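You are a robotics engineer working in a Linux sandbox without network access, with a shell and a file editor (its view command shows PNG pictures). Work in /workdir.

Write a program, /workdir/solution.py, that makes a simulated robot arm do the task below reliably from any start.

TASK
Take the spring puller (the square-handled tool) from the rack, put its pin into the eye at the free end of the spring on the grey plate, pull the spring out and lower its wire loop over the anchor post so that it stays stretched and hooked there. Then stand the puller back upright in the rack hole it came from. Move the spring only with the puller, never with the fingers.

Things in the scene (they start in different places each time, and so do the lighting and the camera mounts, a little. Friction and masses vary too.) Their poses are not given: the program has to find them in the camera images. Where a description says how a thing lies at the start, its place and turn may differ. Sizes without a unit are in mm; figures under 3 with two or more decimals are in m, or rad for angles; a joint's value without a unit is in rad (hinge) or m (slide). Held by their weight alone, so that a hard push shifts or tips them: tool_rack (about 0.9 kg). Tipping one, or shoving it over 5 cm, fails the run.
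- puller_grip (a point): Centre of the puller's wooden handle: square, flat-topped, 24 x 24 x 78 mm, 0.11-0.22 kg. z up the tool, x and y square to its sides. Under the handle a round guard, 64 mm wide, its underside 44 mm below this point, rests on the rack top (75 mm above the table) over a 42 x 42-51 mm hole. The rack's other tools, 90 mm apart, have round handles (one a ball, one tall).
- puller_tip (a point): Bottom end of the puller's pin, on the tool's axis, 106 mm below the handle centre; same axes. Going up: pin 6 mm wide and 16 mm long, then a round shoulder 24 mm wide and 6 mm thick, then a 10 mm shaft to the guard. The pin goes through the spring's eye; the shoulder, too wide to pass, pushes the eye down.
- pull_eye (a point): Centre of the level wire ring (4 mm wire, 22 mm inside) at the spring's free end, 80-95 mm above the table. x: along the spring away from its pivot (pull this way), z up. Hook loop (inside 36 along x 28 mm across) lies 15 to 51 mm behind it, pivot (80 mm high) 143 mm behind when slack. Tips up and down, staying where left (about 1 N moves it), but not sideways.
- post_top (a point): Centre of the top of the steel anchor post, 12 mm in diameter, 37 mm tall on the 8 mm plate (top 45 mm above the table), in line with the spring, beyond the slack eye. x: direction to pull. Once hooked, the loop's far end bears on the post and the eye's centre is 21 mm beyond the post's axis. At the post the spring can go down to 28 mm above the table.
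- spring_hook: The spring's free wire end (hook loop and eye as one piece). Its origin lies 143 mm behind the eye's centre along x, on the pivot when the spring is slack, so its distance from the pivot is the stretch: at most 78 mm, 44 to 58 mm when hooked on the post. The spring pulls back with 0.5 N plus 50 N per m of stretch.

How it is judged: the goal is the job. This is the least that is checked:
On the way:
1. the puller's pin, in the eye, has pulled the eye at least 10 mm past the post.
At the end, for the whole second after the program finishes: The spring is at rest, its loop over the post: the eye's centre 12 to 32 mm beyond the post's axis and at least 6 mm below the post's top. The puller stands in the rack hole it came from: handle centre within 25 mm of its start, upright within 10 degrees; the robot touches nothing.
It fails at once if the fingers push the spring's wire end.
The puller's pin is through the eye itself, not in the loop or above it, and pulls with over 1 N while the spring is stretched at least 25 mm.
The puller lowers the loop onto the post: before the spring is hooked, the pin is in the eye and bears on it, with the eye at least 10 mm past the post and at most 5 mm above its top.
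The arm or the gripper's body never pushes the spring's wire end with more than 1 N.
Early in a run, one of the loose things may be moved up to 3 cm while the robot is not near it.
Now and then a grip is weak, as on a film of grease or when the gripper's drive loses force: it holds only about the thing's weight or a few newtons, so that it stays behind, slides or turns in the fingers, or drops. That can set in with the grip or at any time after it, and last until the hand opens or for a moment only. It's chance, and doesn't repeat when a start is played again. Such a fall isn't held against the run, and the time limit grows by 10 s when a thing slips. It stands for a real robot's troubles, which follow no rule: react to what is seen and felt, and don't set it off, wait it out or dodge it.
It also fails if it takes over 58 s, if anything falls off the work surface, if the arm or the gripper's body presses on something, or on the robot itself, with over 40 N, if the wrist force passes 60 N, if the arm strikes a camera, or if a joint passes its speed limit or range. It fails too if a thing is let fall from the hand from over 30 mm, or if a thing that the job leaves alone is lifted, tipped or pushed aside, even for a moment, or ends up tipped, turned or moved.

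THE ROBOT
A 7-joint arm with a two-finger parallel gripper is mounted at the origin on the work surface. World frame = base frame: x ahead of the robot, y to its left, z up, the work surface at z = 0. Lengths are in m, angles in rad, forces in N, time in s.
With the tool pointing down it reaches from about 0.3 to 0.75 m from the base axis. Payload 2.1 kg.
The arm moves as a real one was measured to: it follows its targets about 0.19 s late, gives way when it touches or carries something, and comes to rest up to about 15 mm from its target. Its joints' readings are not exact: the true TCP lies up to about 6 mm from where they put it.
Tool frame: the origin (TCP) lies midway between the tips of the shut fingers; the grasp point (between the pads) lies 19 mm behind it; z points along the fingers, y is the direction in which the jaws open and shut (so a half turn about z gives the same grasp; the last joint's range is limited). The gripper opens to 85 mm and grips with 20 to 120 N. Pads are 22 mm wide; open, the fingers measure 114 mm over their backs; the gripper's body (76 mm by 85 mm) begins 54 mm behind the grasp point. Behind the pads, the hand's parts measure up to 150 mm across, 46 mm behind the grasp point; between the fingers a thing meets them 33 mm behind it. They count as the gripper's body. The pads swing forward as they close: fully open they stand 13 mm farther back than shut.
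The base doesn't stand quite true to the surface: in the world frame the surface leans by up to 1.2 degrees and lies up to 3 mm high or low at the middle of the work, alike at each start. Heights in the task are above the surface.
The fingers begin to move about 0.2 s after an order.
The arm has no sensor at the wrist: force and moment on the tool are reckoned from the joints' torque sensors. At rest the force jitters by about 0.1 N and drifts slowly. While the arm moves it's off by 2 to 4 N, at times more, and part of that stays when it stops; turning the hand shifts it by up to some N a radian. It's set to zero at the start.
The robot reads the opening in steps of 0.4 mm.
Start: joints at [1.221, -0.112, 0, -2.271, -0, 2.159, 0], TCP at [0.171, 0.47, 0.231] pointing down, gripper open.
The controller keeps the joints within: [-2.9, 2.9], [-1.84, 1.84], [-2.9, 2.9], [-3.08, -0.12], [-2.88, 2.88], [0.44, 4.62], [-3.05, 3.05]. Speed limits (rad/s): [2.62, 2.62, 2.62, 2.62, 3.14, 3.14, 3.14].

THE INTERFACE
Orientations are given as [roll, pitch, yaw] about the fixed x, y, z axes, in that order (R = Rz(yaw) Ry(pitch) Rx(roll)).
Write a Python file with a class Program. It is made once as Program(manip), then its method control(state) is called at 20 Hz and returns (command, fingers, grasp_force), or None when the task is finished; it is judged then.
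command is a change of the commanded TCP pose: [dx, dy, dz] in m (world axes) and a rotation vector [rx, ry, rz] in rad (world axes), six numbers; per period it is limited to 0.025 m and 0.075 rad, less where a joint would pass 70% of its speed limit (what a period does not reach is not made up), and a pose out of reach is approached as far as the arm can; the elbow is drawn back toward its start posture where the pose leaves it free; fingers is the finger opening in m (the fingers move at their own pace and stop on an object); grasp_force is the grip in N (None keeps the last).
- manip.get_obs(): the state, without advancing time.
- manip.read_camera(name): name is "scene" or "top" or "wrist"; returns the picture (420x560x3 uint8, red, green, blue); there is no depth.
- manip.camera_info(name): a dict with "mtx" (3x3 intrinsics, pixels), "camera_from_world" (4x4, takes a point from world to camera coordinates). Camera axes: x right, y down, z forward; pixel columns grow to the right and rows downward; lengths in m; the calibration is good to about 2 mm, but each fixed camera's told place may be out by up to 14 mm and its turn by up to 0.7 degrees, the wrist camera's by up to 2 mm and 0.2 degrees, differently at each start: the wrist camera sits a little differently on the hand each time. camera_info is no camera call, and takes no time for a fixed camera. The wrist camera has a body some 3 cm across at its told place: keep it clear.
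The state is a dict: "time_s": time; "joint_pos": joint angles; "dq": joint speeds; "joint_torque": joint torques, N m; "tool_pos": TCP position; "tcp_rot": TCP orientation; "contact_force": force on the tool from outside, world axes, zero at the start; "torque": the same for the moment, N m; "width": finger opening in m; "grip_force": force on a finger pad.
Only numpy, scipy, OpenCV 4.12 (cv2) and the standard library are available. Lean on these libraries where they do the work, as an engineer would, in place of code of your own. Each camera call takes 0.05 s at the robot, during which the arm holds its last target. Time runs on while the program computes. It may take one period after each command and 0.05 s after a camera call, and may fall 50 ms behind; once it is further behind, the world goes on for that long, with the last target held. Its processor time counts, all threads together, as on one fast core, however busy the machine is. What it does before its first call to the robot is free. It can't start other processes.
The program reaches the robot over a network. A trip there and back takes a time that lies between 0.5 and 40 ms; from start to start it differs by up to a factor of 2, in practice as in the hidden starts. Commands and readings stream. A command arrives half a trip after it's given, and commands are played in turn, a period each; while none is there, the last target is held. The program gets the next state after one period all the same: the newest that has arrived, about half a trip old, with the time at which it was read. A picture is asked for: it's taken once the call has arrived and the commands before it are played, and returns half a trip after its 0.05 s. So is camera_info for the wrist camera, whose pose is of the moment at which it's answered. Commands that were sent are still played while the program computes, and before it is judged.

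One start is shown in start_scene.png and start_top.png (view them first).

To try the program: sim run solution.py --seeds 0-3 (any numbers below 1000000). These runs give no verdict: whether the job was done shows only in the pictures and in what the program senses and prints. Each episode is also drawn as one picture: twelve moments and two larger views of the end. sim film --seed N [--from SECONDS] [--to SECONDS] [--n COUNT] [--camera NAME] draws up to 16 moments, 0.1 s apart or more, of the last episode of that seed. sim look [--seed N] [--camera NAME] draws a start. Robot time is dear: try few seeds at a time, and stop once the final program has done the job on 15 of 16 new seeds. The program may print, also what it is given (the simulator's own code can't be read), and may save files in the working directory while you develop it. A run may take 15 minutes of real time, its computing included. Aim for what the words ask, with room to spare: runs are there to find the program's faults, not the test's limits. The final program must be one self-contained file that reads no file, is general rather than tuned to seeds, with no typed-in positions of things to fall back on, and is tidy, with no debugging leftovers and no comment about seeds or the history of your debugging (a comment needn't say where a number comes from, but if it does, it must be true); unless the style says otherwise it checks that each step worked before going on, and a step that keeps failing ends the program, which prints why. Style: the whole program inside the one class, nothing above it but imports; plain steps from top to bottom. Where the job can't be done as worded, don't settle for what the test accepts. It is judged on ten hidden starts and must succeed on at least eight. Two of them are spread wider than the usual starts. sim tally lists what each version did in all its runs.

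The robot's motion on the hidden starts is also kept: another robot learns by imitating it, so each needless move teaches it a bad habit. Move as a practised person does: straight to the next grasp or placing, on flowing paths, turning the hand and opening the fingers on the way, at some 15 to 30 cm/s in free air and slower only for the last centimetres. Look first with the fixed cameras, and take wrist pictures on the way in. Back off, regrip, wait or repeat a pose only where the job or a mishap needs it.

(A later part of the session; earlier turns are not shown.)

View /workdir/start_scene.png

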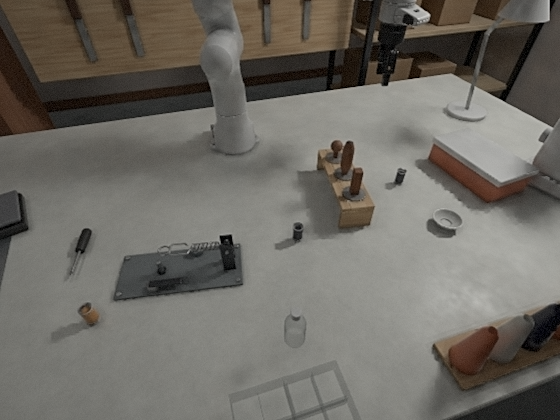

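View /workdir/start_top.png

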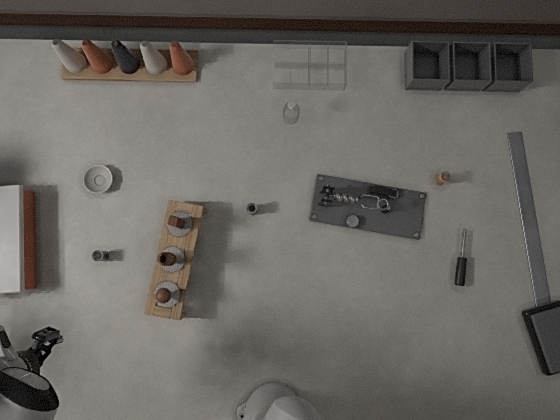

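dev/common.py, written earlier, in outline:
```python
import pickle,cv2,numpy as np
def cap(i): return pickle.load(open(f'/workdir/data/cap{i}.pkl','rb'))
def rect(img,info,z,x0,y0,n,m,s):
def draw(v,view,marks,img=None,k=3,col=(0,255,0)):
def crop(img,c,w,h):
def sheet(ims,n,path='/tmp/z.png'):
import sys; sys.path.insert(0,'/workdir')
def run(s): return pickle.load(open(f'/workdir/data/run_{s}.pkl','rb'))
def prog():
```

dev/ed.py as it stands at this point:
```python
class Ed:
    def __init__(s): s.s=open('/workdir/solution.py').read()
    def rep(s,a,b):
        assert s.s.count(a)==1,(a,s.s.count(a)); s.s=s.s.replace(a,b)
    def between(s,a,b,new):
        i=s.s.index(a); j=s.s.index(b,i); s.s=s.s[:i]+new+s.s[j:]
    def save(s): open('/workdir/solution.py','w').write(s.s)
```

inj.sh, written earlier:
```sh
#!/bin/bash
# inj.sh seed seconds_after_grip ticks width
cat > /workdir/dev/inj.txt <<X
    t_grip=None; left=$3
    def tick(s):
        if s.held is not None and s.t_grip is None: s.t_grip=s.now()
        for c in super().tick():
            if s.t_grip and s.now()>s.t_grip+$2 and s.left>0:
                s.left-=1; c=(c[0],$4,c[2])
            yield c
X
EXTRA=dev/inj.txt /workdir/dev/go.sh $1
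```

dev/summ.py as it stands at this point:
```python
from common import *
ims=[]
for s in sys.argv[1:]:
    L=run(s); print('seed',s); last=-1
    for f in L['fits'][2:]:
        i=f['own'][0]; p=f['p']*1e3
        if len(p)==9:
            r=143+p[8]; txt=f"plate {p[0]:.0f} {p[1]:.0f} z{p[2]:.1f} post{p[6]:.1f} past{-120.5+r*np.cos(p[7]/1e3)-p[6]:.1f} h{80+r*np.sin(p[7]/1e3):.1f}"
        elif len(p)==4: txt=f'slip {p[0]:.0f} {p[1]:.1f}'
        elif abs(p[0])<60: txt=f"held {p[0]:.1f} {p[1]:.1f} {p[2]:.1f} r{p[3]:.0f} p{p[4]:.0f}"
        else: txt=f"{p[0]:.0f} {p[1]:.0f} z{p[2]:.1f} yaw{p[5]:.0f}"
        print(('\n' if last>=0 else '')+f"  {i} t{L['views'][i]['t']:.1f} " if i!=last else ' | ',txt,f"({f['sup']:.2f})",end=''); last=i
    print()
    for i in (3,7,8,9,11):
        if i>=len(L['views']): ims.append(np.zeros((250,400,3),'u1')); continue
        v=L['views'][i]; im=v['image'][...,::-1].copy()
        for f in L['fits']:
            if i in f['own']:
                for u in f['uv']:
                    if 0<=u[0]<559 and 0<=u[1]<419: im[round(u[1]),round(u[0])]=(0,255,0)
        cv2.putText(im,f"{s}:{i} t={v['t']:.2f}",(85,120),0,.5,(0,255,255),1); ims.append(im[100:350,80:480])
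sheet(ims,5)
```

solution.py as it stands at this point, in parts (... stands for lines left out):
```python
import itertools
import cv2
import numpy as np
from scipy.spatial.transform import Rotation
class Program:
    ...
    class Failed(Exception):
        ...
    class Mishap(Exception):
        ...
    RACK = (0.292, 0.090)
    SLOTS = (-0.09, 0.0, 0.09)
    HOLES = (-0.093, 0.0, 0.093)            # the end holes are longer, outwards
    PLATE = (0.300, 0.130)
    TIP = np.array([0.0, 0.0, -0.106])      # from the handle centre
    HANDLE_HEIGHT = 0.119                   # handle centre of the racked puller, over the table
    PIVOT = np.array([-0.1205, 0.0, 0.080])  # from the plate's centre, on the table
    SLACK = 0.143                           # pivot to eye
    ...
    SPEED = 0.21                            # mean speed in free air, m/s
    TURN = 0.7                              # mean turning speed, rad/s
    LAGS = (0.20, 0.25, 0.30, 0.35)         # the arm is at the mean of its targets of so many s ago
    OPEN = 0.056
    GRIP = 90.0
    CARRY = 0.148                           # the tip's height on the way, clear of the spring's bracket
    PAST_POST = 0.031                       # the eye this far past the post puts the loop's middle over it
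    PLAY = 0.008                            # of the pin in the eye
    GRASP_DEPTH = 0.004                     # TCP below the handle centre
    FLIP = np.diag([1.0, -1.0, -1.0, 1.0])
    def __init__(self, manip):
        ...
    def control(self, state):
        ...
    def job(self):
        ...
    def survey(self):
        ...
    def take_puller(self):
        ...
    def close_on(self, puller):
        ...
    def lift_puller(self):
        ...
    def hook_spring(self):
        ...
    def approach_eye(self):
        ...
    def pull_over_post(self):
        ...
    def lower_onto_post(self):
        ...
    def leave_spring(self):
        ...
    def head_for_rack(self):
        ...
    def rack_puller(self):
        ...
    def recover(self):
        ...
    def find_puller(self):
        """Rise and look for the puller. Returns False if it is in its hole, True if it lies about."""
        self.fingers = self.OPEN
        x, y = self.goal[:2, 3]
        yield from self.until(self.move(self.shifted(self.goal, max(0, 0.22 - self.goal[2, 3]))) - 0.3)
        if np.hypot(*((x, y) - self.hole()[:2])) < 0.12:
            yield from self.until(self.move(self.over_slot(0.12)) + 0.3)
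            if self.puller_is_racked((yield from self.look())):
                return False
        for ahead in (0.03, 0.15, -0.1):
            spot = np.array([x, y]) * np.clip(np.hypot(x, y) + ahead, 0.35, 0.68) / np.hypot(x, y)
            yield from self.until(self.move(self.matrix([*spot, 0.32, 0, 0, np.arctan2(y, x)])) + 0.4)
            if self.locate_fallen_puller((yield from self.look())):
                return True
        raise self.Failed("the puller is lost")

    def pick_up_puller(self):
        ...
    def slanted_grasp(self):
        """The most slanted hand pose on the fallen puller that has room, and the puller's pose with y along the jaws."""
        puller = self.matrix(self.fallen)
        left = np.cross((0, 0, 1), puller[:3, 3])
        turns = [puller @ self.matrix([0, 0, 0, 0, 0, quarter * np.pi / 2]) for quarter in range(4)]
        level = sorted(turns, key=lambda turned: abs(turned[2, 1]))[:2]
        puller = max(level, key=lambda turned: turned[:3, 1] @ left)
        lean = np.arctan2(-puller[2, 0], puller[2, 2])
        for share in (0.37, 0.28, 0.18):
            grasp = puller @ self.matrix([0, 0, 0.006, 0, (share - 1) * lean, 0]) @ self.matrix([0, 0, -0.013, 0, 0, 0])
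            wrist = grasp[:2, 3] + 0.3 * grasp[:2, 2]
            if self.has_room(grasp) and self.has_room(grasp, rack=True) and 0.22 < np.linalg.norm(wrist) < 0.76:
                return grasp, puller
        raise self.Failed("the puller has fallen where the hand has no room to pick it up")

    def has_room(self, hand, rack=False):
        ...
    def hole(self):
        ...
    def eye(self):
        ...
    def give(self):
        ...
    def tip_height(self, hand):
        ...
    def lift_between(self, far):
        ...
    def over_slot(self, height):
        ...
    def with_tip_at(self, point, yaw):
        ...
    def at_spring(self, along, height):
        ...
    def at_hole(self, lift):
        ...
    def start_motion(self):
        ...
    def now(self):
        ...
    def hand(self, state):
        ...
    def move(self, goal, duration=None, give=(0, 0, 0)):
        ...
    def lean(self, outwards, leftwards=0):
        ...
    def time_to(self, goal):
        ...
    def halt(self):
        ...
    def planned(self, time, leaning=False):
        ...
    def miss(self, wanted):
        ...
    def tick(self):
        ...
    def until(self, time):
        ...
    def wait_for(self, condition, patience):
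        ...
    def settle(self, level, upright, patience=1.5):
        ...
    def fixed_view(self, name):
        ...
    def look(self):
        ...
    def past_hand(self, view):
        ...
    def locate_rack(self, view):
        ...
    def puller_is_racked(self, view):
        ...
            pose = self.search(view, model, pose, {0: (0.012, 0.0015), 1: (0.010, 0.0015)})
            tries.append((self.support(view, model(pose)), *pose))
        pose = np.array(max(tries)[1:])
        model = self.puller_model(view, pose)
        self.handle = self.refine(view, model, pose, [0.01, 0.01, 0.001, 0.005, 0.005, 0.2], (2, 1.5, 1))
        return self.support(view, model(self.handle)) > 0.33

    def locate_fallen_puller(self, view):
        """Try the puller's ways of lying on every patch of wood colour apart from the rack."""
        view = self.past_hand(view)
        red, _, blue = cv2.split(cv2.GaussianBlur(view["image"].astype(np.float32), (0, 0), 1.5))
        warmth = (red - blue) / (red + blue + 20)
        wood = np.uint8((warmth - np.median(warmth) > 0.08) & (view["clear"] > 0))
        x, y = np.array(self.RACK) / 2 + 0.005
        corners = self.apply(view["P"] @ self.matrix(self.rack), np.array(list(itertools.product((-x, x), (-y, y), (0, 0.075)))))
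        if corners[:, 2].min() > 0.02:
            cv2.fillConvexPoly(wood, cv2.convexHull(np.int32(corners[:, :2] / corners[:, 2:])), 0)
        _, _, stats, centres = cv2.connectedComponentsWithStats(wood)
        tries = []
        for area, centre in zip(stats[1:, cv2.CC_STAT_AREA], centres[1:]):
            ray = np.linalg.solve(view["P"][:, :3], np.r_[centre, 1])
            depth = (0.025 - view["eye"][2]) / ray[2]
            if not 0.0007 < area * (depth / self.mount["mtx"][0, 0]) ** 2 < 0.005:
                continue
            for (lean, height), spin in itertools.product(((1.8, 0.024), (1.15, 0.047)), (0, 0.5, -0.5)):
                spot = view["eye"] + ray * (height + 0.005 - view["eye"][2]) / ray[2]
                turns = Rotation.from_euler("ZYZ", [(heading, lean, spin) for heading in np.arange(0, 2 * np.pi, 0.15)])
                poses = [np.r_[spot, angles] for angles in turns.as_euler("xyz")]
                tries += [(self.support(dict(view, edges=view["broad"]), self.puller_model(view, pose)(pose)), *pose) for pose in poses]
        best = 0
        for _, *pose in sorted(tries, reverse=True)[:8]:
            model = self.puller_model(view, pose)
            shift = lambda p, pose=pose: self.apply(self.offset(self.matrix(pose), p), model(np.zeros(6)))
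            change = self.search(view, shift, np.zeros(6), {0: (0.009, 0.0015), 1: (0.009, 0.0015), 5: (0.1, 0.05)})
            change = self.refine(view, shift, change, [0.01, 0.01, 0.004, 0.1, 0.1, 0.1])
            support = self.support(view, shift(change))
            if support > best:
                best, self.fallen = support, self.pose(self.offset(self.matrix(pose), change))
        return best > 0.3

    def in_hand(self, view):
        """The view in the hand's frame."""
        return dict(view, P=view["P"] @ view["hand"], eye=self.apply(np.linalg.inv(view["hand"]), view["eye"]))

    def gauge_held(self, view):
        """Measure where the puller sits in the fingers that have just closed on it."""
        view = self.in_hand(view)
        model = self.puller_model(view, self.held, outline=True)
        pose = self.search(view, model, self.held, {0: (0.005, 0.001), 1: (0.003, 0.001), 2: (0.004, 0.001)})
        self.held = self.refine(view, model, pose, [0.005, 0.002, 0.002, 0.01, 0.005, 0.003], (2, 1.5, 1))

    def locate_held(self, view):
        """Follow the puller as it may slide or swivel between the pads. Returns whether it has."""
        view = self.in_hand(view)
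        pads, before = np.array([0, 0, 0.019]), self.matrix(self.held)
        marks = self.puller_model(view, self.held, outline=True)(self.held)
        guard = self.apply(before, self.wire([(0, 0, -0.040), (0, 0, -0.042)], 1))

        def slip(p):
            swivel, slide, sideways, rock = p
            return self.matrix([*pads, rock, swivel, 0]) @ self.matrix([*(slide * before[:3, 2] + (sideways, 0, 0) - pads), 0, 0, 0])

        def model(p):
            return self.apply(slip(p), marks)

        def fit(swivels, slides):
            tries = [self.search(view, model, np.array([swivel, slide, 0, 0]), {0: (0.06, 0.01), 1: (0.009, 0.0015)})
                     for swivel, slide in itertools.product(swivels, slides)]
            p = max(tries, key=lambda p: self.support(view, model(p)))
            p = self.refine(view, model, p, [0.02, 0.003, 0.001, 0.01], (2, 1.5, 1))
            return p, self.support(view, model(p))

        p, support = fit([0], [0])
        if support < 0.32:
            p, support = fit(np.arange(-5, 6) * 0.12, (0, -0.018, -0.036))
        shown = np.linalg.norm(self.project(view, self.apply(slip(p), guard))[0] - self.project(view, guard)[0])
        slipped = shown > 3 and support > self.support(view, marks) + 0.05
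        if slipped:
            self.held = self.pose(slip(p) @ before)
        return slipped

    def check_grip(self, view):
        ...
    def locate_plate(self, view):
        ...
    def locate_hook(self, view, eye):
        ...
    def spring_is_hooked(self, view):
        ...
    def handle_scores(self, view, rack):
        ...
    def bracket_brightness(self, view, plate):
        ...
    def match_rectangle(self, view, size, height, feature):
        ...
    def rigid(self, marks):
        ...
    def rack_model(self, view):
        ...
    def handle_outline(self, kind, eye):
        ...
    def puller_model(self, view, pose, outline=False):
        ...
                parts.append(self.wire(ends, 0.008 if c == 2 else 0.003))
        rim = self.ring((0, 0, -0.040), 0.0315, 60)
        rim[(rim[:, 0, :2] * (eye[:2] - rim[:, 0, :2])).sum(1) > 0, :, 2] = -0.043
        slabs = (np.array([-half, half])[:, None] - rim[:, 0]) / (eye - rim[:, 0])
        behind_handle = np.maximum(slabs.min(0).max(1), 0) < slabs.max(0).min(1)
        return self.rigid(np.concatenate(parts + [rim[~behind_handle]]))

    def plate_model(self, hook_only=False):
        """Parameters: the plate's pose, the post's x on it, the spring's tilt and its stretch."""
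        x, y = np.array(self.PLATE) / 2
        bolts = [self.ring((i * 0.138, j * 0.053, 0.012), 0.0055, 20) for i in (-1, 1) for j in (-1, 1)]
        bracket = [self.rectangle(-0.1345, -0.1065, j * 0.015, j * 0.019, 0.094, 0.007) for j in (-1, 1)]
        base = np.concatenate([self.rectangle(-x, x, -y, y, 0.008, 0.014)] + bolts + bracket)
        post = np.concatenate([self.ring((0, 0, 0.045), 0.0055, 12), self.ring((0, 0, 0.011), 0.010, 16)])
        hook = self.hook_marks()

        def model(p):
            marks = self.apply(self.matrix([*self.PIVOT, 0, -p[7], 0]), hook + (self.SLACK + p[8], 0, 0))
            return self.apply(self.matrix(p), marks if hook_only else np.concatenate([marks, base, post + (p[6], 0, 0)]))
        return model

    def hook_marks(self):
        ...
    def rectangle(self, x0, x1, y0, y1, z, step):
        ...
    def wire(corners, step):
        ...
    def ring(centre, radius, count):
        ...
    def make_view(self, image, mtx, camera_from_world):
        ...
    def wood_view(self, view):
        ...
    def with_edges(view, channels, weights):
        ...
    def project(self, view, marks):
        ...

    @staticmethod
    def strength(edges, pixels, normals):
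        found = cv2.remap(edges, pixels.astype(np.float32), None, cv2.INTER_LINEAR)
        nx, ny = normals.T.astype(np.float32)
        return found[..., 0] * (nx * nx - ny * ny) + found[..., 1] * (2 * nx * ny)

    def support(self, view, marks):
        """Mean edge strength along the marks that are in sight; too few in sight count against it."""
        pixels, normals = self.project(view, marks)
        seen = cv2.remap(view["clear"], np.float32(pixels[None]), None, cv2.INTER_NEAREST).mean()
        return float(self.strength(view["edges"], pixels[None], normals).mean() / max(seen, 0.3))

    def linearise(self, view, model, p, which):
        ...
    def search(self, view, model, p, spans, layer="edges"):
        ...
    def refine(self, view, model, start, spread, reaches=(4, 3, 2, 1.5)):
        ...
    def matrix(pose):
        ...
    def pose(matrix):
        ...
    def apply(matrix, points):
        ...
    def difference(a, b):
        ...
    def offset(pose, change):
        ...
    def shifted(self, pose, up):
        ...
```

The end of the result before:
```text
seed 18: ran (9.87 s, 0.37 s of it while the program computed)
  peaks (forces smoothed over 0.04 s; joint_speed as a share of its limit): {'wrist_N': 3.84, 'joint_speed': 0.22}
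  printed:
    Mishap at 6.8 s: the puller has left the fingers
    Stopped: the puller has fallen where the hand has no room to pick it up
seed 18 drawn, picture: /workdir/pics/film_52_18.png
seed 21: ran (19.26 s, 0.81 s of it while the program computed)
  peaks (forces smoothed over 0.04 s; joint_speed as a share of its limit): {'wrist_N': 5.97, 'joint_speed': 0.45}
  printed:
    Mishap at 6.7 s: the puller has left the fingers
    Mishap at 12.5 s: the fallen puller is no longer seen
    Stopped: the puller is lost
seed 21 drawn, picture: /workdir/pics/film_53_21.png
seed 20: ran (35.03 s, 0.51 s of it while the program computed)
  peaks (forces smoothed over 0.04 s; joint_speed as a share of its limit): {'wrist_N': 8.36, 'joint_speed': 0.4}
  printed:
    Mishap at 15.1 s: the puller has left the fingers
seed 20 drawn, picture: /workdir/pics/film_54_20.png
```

```bash
cd /workdir/dev; cat > fal.py <<'E'
from common import *
ims=[]
for s in sys.argv[1:]:
    L=run(s); V=L['views']
    for i,v in enumerate(V):
        if i>4 and v['held'] is None or (i>4 and abs(v['held'][4])>.3):
            im=v['image'][...,::-1].copy(); F=[f for f in L['fits'] if i in f['own']]
            if F:
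                f=max(F,key=lambda f:f['sup']); print(s,i,np.round([x['sup'] for x in F],2))
                for u in f['uv']:
                    if 0<=u[0]<559 and 0<=u[1]<419: im[round(u[1]),round(u[0])]=(0,255,0)
            cv2.putText(im,f"{s}:{i} t={v['t']:.2f}",(5,20),0,.6,(0,255,255),1); ims.append(im)
sheet(ims,4)
E
python3 fal.py 18 21 20
```

View /tmp/z.png

View /workdir/pics/film_54_20.png

```text
18 6 [0.4 0.42 0.34 0.4 0.41 0.31 0.38 0.42]
21 6 [0.3 0.25 0.23 0.21 0.14 0.18 0.13 0.16]
21 7 [0.49 0.3 0.32 0.32 0.29 0.3 0.29 0.28]
21 9 [0.2 0.19 0.2 0.2 0.2 0.19 0.17 0.23]
21 10 [0.18 0.19 0.16 0.18 0.14 0.19 0.19 0.22]
21 11 [0.18 0.19 0.17 0.18 0.2 0.19 0.18 0.18]
20 11 [0.57 0.22]
20 13 [0.35 0.28 0.35 0.26 0.36 0.25 0.31 0.19]
20 14 [0.39 0.32 0.34 0.32 0.29 0.32 0.35 0.34]
20 15 [0.19]
20 16 [0.17 0.2]
20 17 [0.56 0.45]
```

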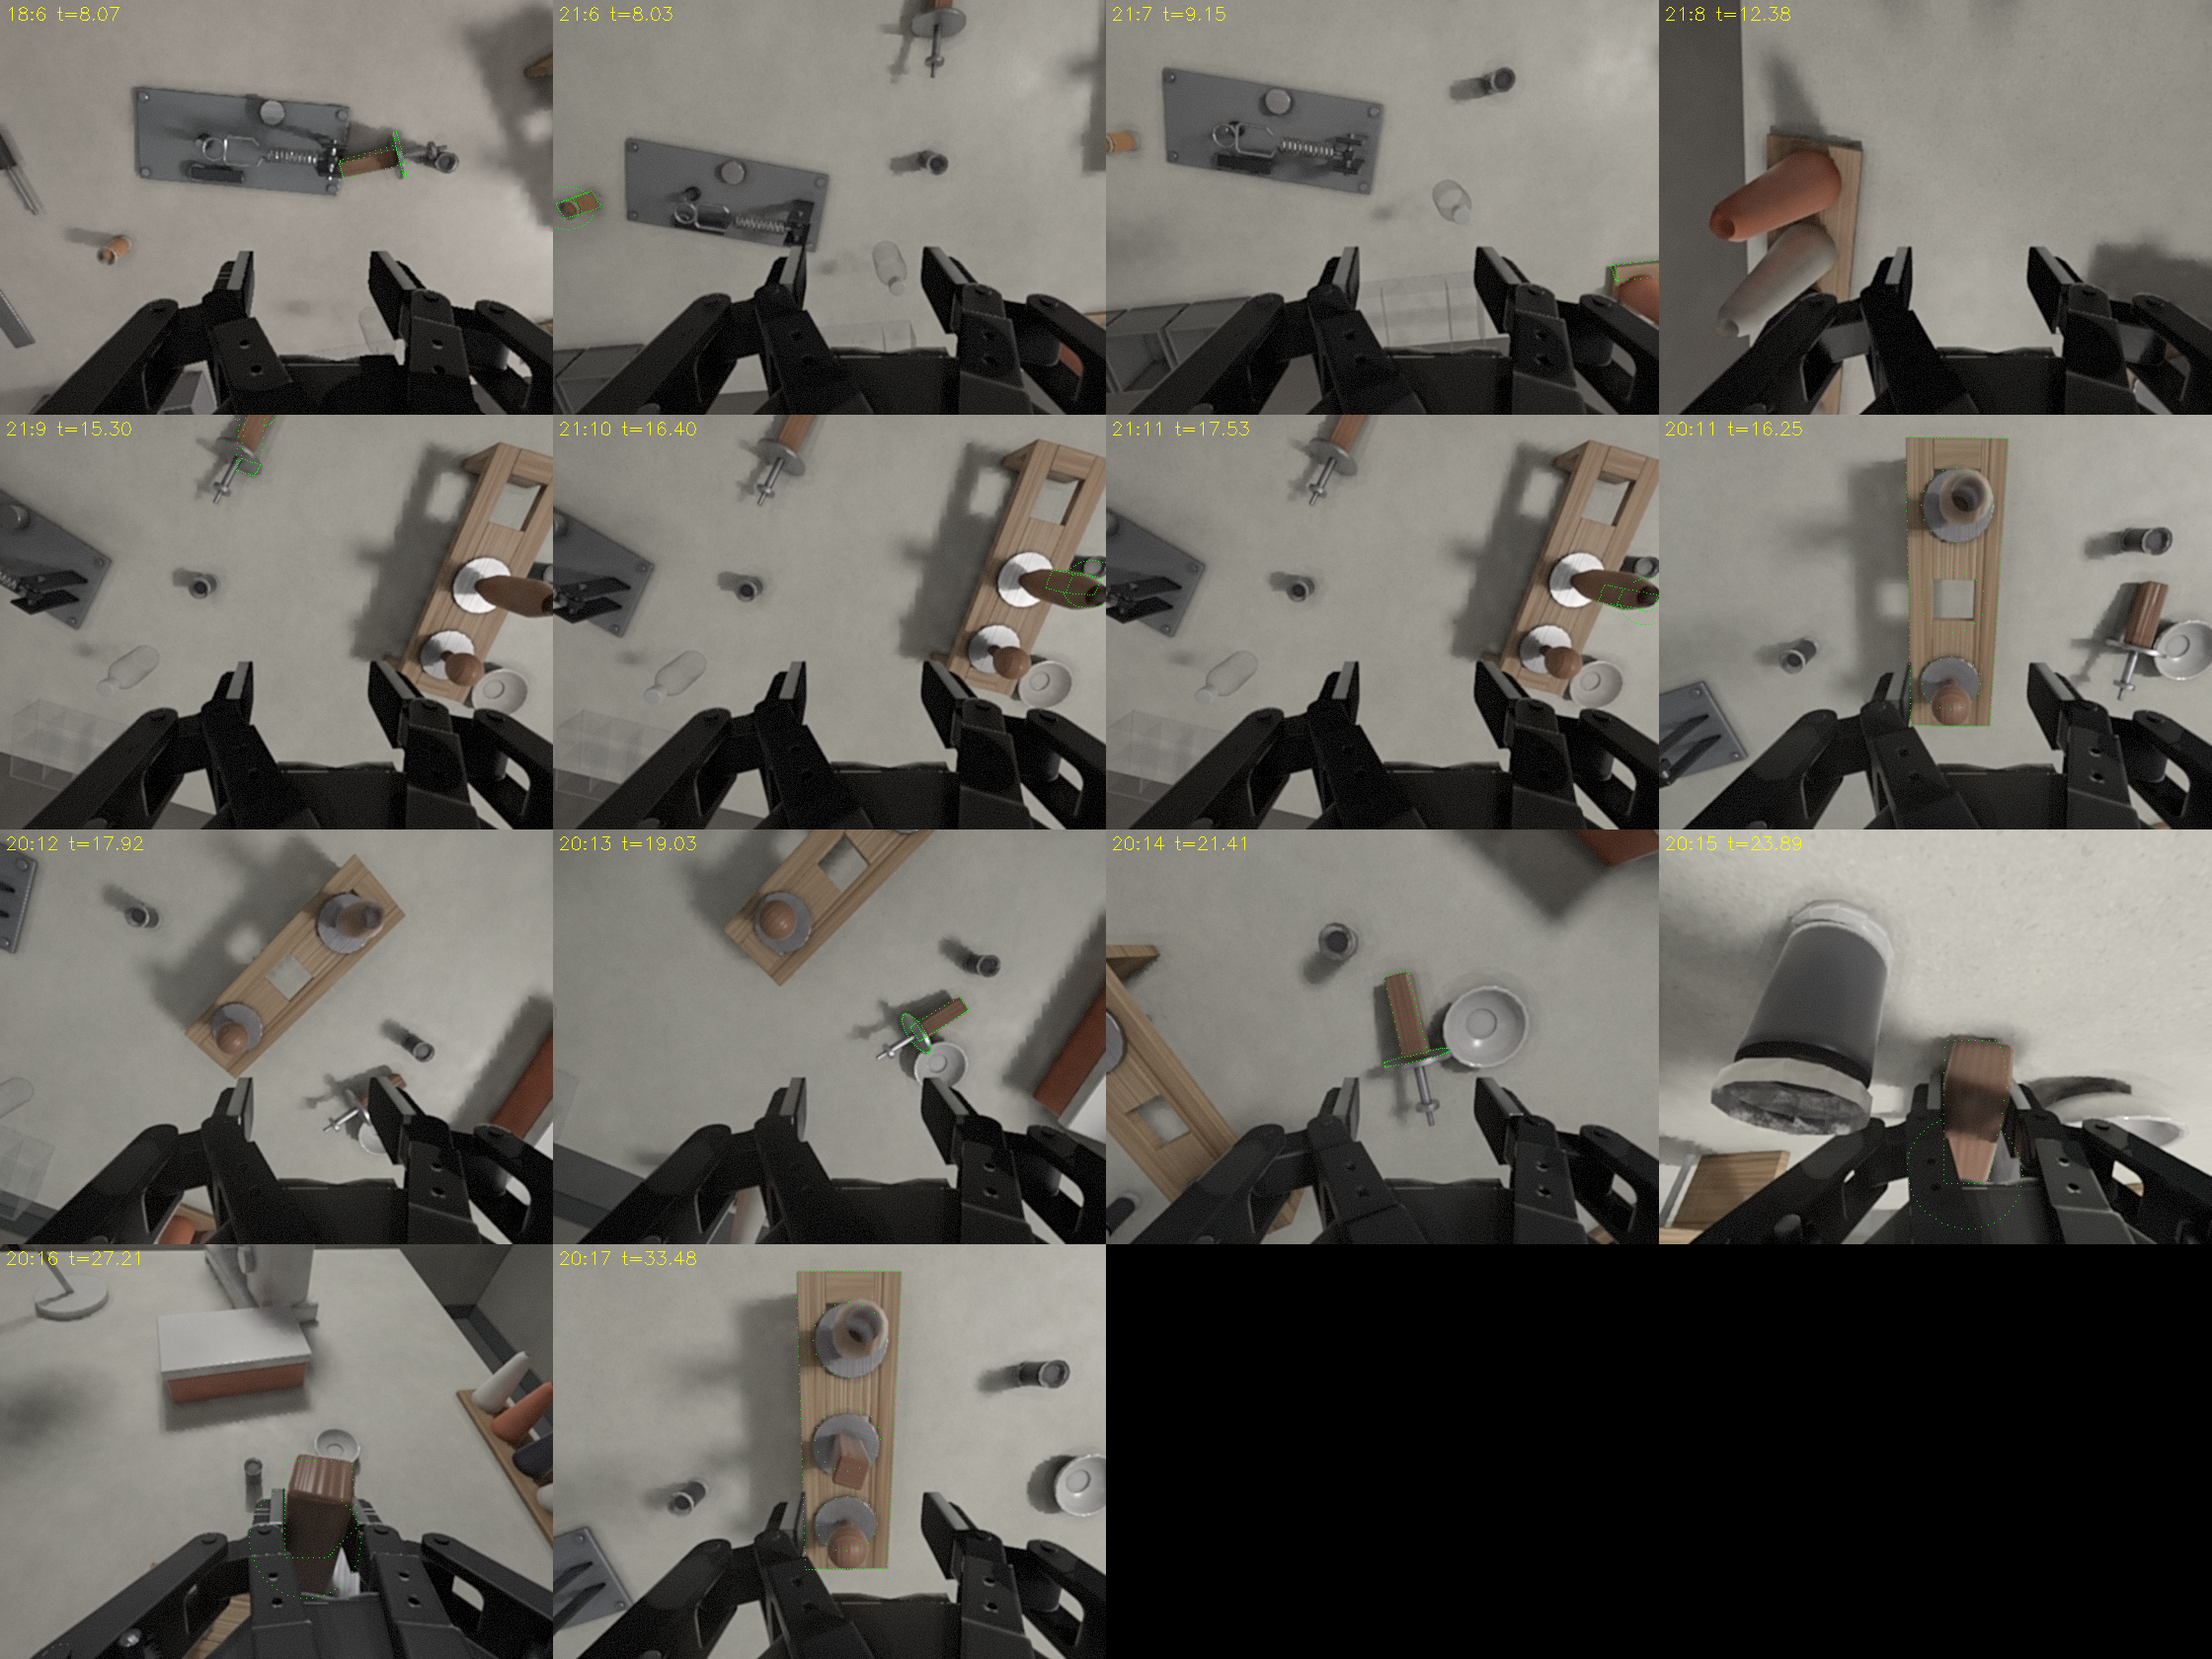

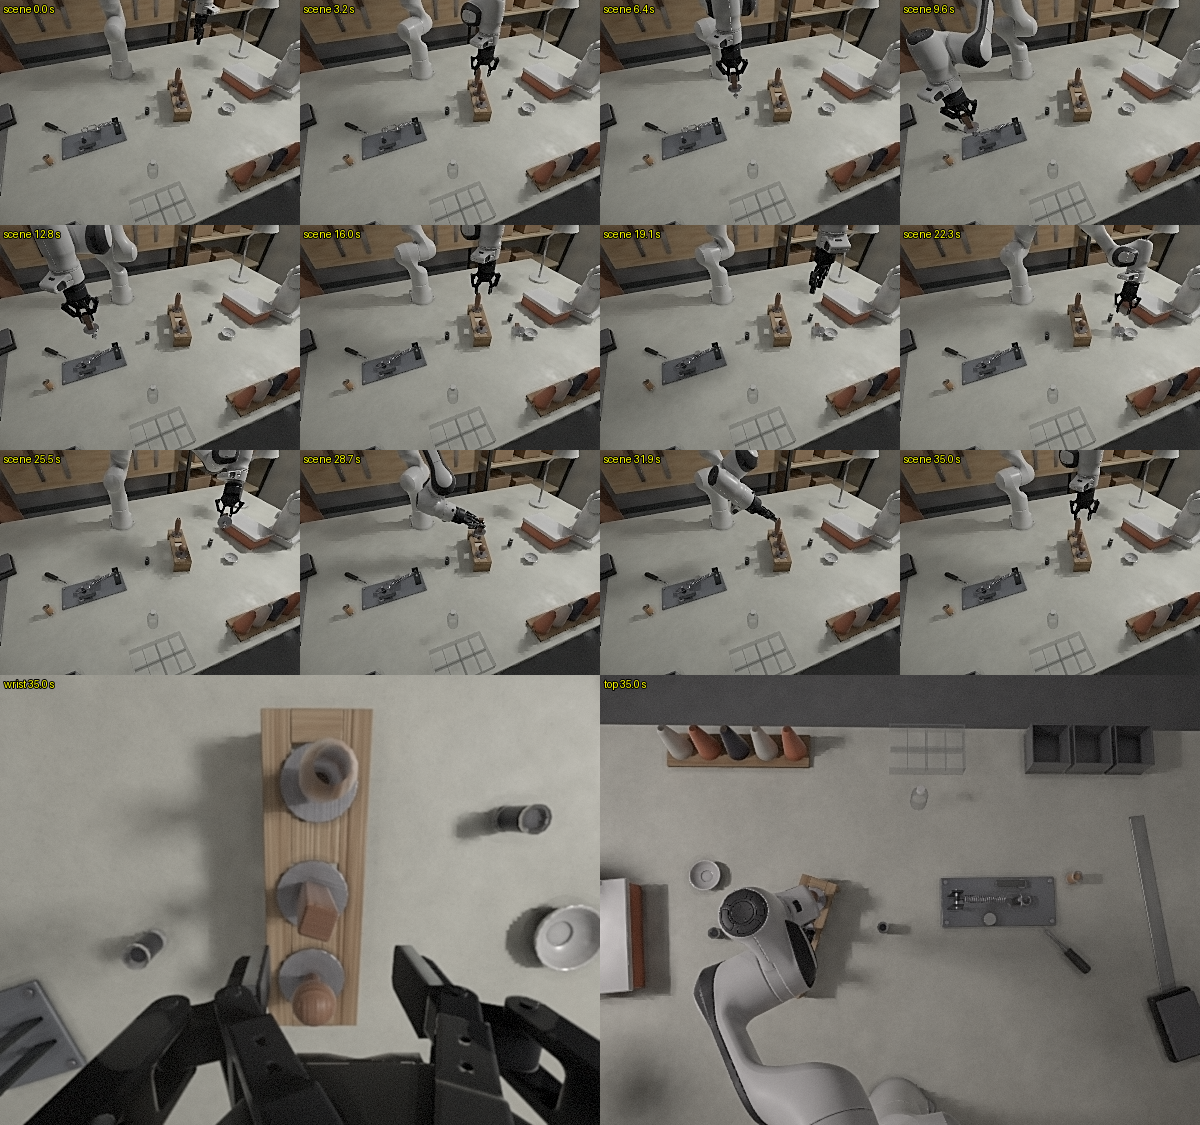

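```bash
cd /workdir/dev; python3 - <<'E'
from ed import Ed
e=Ed()
e.between("        for ahead in (0.03","        raise self.Failed(\"the puller is lost\")",'''        for ahead, aside in ((0, 0), (-0.15, 0), (0.13, 0), (0, 0.5), (0, -0.5)):
            radius, bearing = np.clip(np.hypot(x, y) + ahead, 0.33, 0.66), np.arctan2(y, x) + aside
            spot = self.matrix([radius * np.cos(bearing), radius * np.sin(bearing), 0.35, 0, 0, bearing])
            yield from self.until(self.move(spot) + 0.4)
            if self.locate_fallen_puller((yield from self.look())):
                return True
''')
e.rep('''        left = np.cross((0, 0, 1), puller[:3, 3])
''','''        outwards = puller[:3, 3] * (1, 1, 0) / np.hypot(*puller[:2, 3])
''')
e.rep('''        puller = max(level, key=lambda turned: turned[:3, 1] @ left)
''','''        # Of the two, keep the last joint from its limit first, and the camera away from the table second.
        puller = max(level, key=lambda turned: np.cross(outwards, turned[:3, 1])[2] - 0.4 * np.sign(turned[2, 0]))
''')
e.between("    def locate_fallen_puller","    def in_hand",'''    def locate_fallen_puller(self, view):
        """Try the puller's ways of lying on every patch of wood colour that could be its handle."""
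        view = self.past_hand(view)
        broad, best = dict(view, edges=view["broad"]), 0.0
        for ray in self.wood_patches(view):
            tries = []
            for lean, height, spin in ((1.8, 0.024, 0), (1.15, 0.047, 0), (1.15, 0.047, 0.5), (1.15, 0.047, -0.5)):
                spot = view["eye"] + ray * (height + 0.005 - view["eye"][2]) / ray[2]
                for heading in np.arange(0, 2 * np.pi, 0.15):
                    pose = np.r_[spot, Rotation.from_euler("ZYZ", (heading, lean, spin)).as_euler("xyz")]
                    tries.append((self.support(broad, self.whole_puller(view, pose)), *pose))
            for _, *pose in sorted(tries, reverse=True)[:4]:
                start, marks = self.matrix(pose), self.whole_puller(view, pose)

                def model(change):
                    return self.apply(self.offset(start, change) @ np.linalg.inv(start), marks)

                change = self.search(view, model, np.zeros(6), {0: (0.009, 0.0015), 1: (0.009, 0.0015), 5: (0.1, 0.025)})
                change = self.refine(view, model, change, [0.01, 0.01, 0.004, 0.1, 0.1, 0.1])
                support = self.support(view, model(change), least_seen=0.85)
                if support > best:
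                    best, self.fallen = support, self.pose(self.offset(start, change))
        return best > 0.28

    def wood_patches(self, view):
        """Rays to the handle-sized patches of wood colour within reach, leaving out the rack and its tools."""
        red, _, blue = cv2.split(cv2.GaussianBlur(view["image"].astype(np.float32), (0, 0), 1.5))
        warmth = (red - blue) / (red + blue + 20)
        wood = np.uint8((warmth - np.median(warmth) > 0.08) & (view["clear"] > 0))
        for x, y, z in ((0.151, 0.05, 0.075), (0.11, 0.02, 0.195)):
            box = np.array(list(itertools.product((-x, x), (-y, y), (0, z))))
            corners = self.apply(view["P"] @ self.matrix(self.rack), box)
            if corners[:, 2].min() > 0.02:
                cv2.fillConvexPoly(wood, cv2.convexHull(np.int32(corners[:, :2] / corners[:, 2:])), 0)
        _, _, stats, centres = cv2.connectedComponentsWithStats(wood)
        for area, centre in zip(stats[1:, cv2.CC_STAT_AREA], centres[1:]):
            ray = np.linalg.solve(view["P"][:, :3], np.r_[centre, 1])
            depth = (0.025 - view["eye"][2]) / ray[2]
            in_reach = np.hypot(*(view["eye"] + depth * ray)[:2]) < 0.8
            if in_reach and 0.0009 < area * (depth / self.mount["mtx"][0, 0]) ** 2 < 0.005:
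                yield ray

''')
e.rep('''    def plate_model(''','''    def whole_puller(self, view, pose):
        """The marks of the puller at pose, with its shaft, shoulder and pin."""
        side = np.cross((0, 0, 1), self.apply(np.linalg.inv(self.matrix(pose)), view["eye"]))
        side /= np.linalg.norm(side)
        parts = [self.ring((0, 0, -0.087), 0.012, 16)]
        for sign, (radius, top, bottom) in itertools.product((-1, 1), ((0.005, -0.050, -0.082), (0.003, -0.092, -0.106))):
            parts.append(self.wire([sign * radius * side + (0, 0, z) for z in (top, bottom)], 0.002))
        return np.concatenate([self.puller_model(view, pose)(pose), self.rigid(np.concatenate(parts))(pose)])

    def plate_model(''')
e.rep("def support(self, view, marks):","def support(self, view, marks, least_seen=0.3):")
e.rep("max(seen, 0.3)","max(seen, least_seen)")
e.rep('''        self.held = self.refine(view, model, pose, [0.005, 0.002, 0.002, 0.01, 0.005, 0.003], (2, 1.5, 1))
''','''        pose = self.refine(view, model, pose, [0.005, 0.002, 0.002, 0.01, 0.005, 0.003], (2, 1.5, 1))
        if self.support(view, model(pose)) > 0.28:
            self.held = pose
''')
e.rep("support > self.support(view, marks) + 0.05","support > max(0.26, self.support(view, marks) + 0.05)")
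e.save()
E
python3 - <<'E'
from common import *
import time
g=prog()
for s,ii in((18,[6]),(21,[6,7,9]),(20,[11,12,13,14])):
    L=run(s); g.mount=L['mount']; ref=type(g).refine
    for i in ii:
        w=view(g,L['views'][i]); acc=[]
        def r(v,m,*a):
            p=ref(g,v,m,*a); acc.append(round(g.support(v,m(p),.85),2)); return p
        g.refine=r; t=time.time(); print(s,i,g.locate_fallen_puller(w),acc,np.round(g.fallen,3),round(time.time()-t,2))
E
./inj.sh 21 2.2 6 0.034; ./inj.sh 17 2.4 6 0.034; ./inj.sh 13 5.0 6 0.034; ./inj.sh 20 1.2 2 0.0245
```

```text
18 6 True [0.33, 0.34, 0.39, 0.29, 0.09, 0.1, 0.07, 0.1] [0.537 -0.014 0.028 3.018 1.242 1.606] 0.31
21 6 False [0.14, 0.14, 0.12, 0.16] [0.588 -0.458 0.052 0.107 1.099 1.82] 0.17
21 7 False [0.1, 0.06, 0.06, 0.12] [0.596 -0.431 0.052 -0.06 1.118 1.492] 0.18
21 9 True [0.28, 0.28, 0.26, 0.09] [0.381 0.071 0.054 -0.012 1.159 2.767] 0.19
20 11 True [0.56, 0.55, 0.4, 0.4] [0.524 0.441 0.028 3.063 1.373 -0.589] 0.17
20 12 False [] [0.524 0.441 0.028 3.063 1.373 -0.589] 0.01
20 13 True [0.31, 0.27, 0.29, 0.31] [0.527 0.439 0.031 -2.74 1.317 -0.15] 0.16
20 14 True [0.41, 0.41, 0.22, 0.23] [0.525 0.443 0.034 -2.931 1.291 -0.345] 0.17
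seed 21: ran (19.48 s, 0.47 s of it while the program computed)
  peaks (forces smoothed over 0.04 s; joint_speed as a share of its limit): {'wrist_N': 29.49, 'joint_speed': 0.7}
  printed:
    Mishap at 6.7 s: the puller has left the fingers
    The puller does not go into the hole; trying again.
    Stopped: the hand has run into something
seed 21 drawn, picture: /workdir/pics/film_55_21.png
seed 17: ran (12.81 s, 0.12 s of it while the program computed)
  peaks (forces smoothed over 0.04 s; joint_speed as a share of its limit): {'wrist_N': 5.9, 'joint_speed': 0.45}
  printed:
    Mishap at 6.6 s: the puller has slipped in the fingers
    Mishap at 7.2 s: the puller has left the fingers
    Stopped: the puller has fallen where the hand has no room to pick it up
seed 17 drawn, picture: /workdir/pics/film_56_17.png
seed 13: ran (17.04 s, 0.17 s of it while the program computed)
  peaks (forces smoothed over 0.04 s; joint_speed as a share of its limit): {'wrist_N': 6.49, 'joint_speed': 0.29}
seed 13 drawn, picture: /workdir/pics/film_57_13.png
seed 20: ran (28.73 s, 0.09 s of it while the program computed)
  peaks (forces smoothed over 0.04 s; joint_speed as a share of its limit): {'wrist_N': 5.83, 'joint_speed': 0.32}
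  printed:
    Mishap at 7.0 s: the puller has slipped in the fingers
seed 20 drawn, picture: /workdir/pics/film_58_20.png
```

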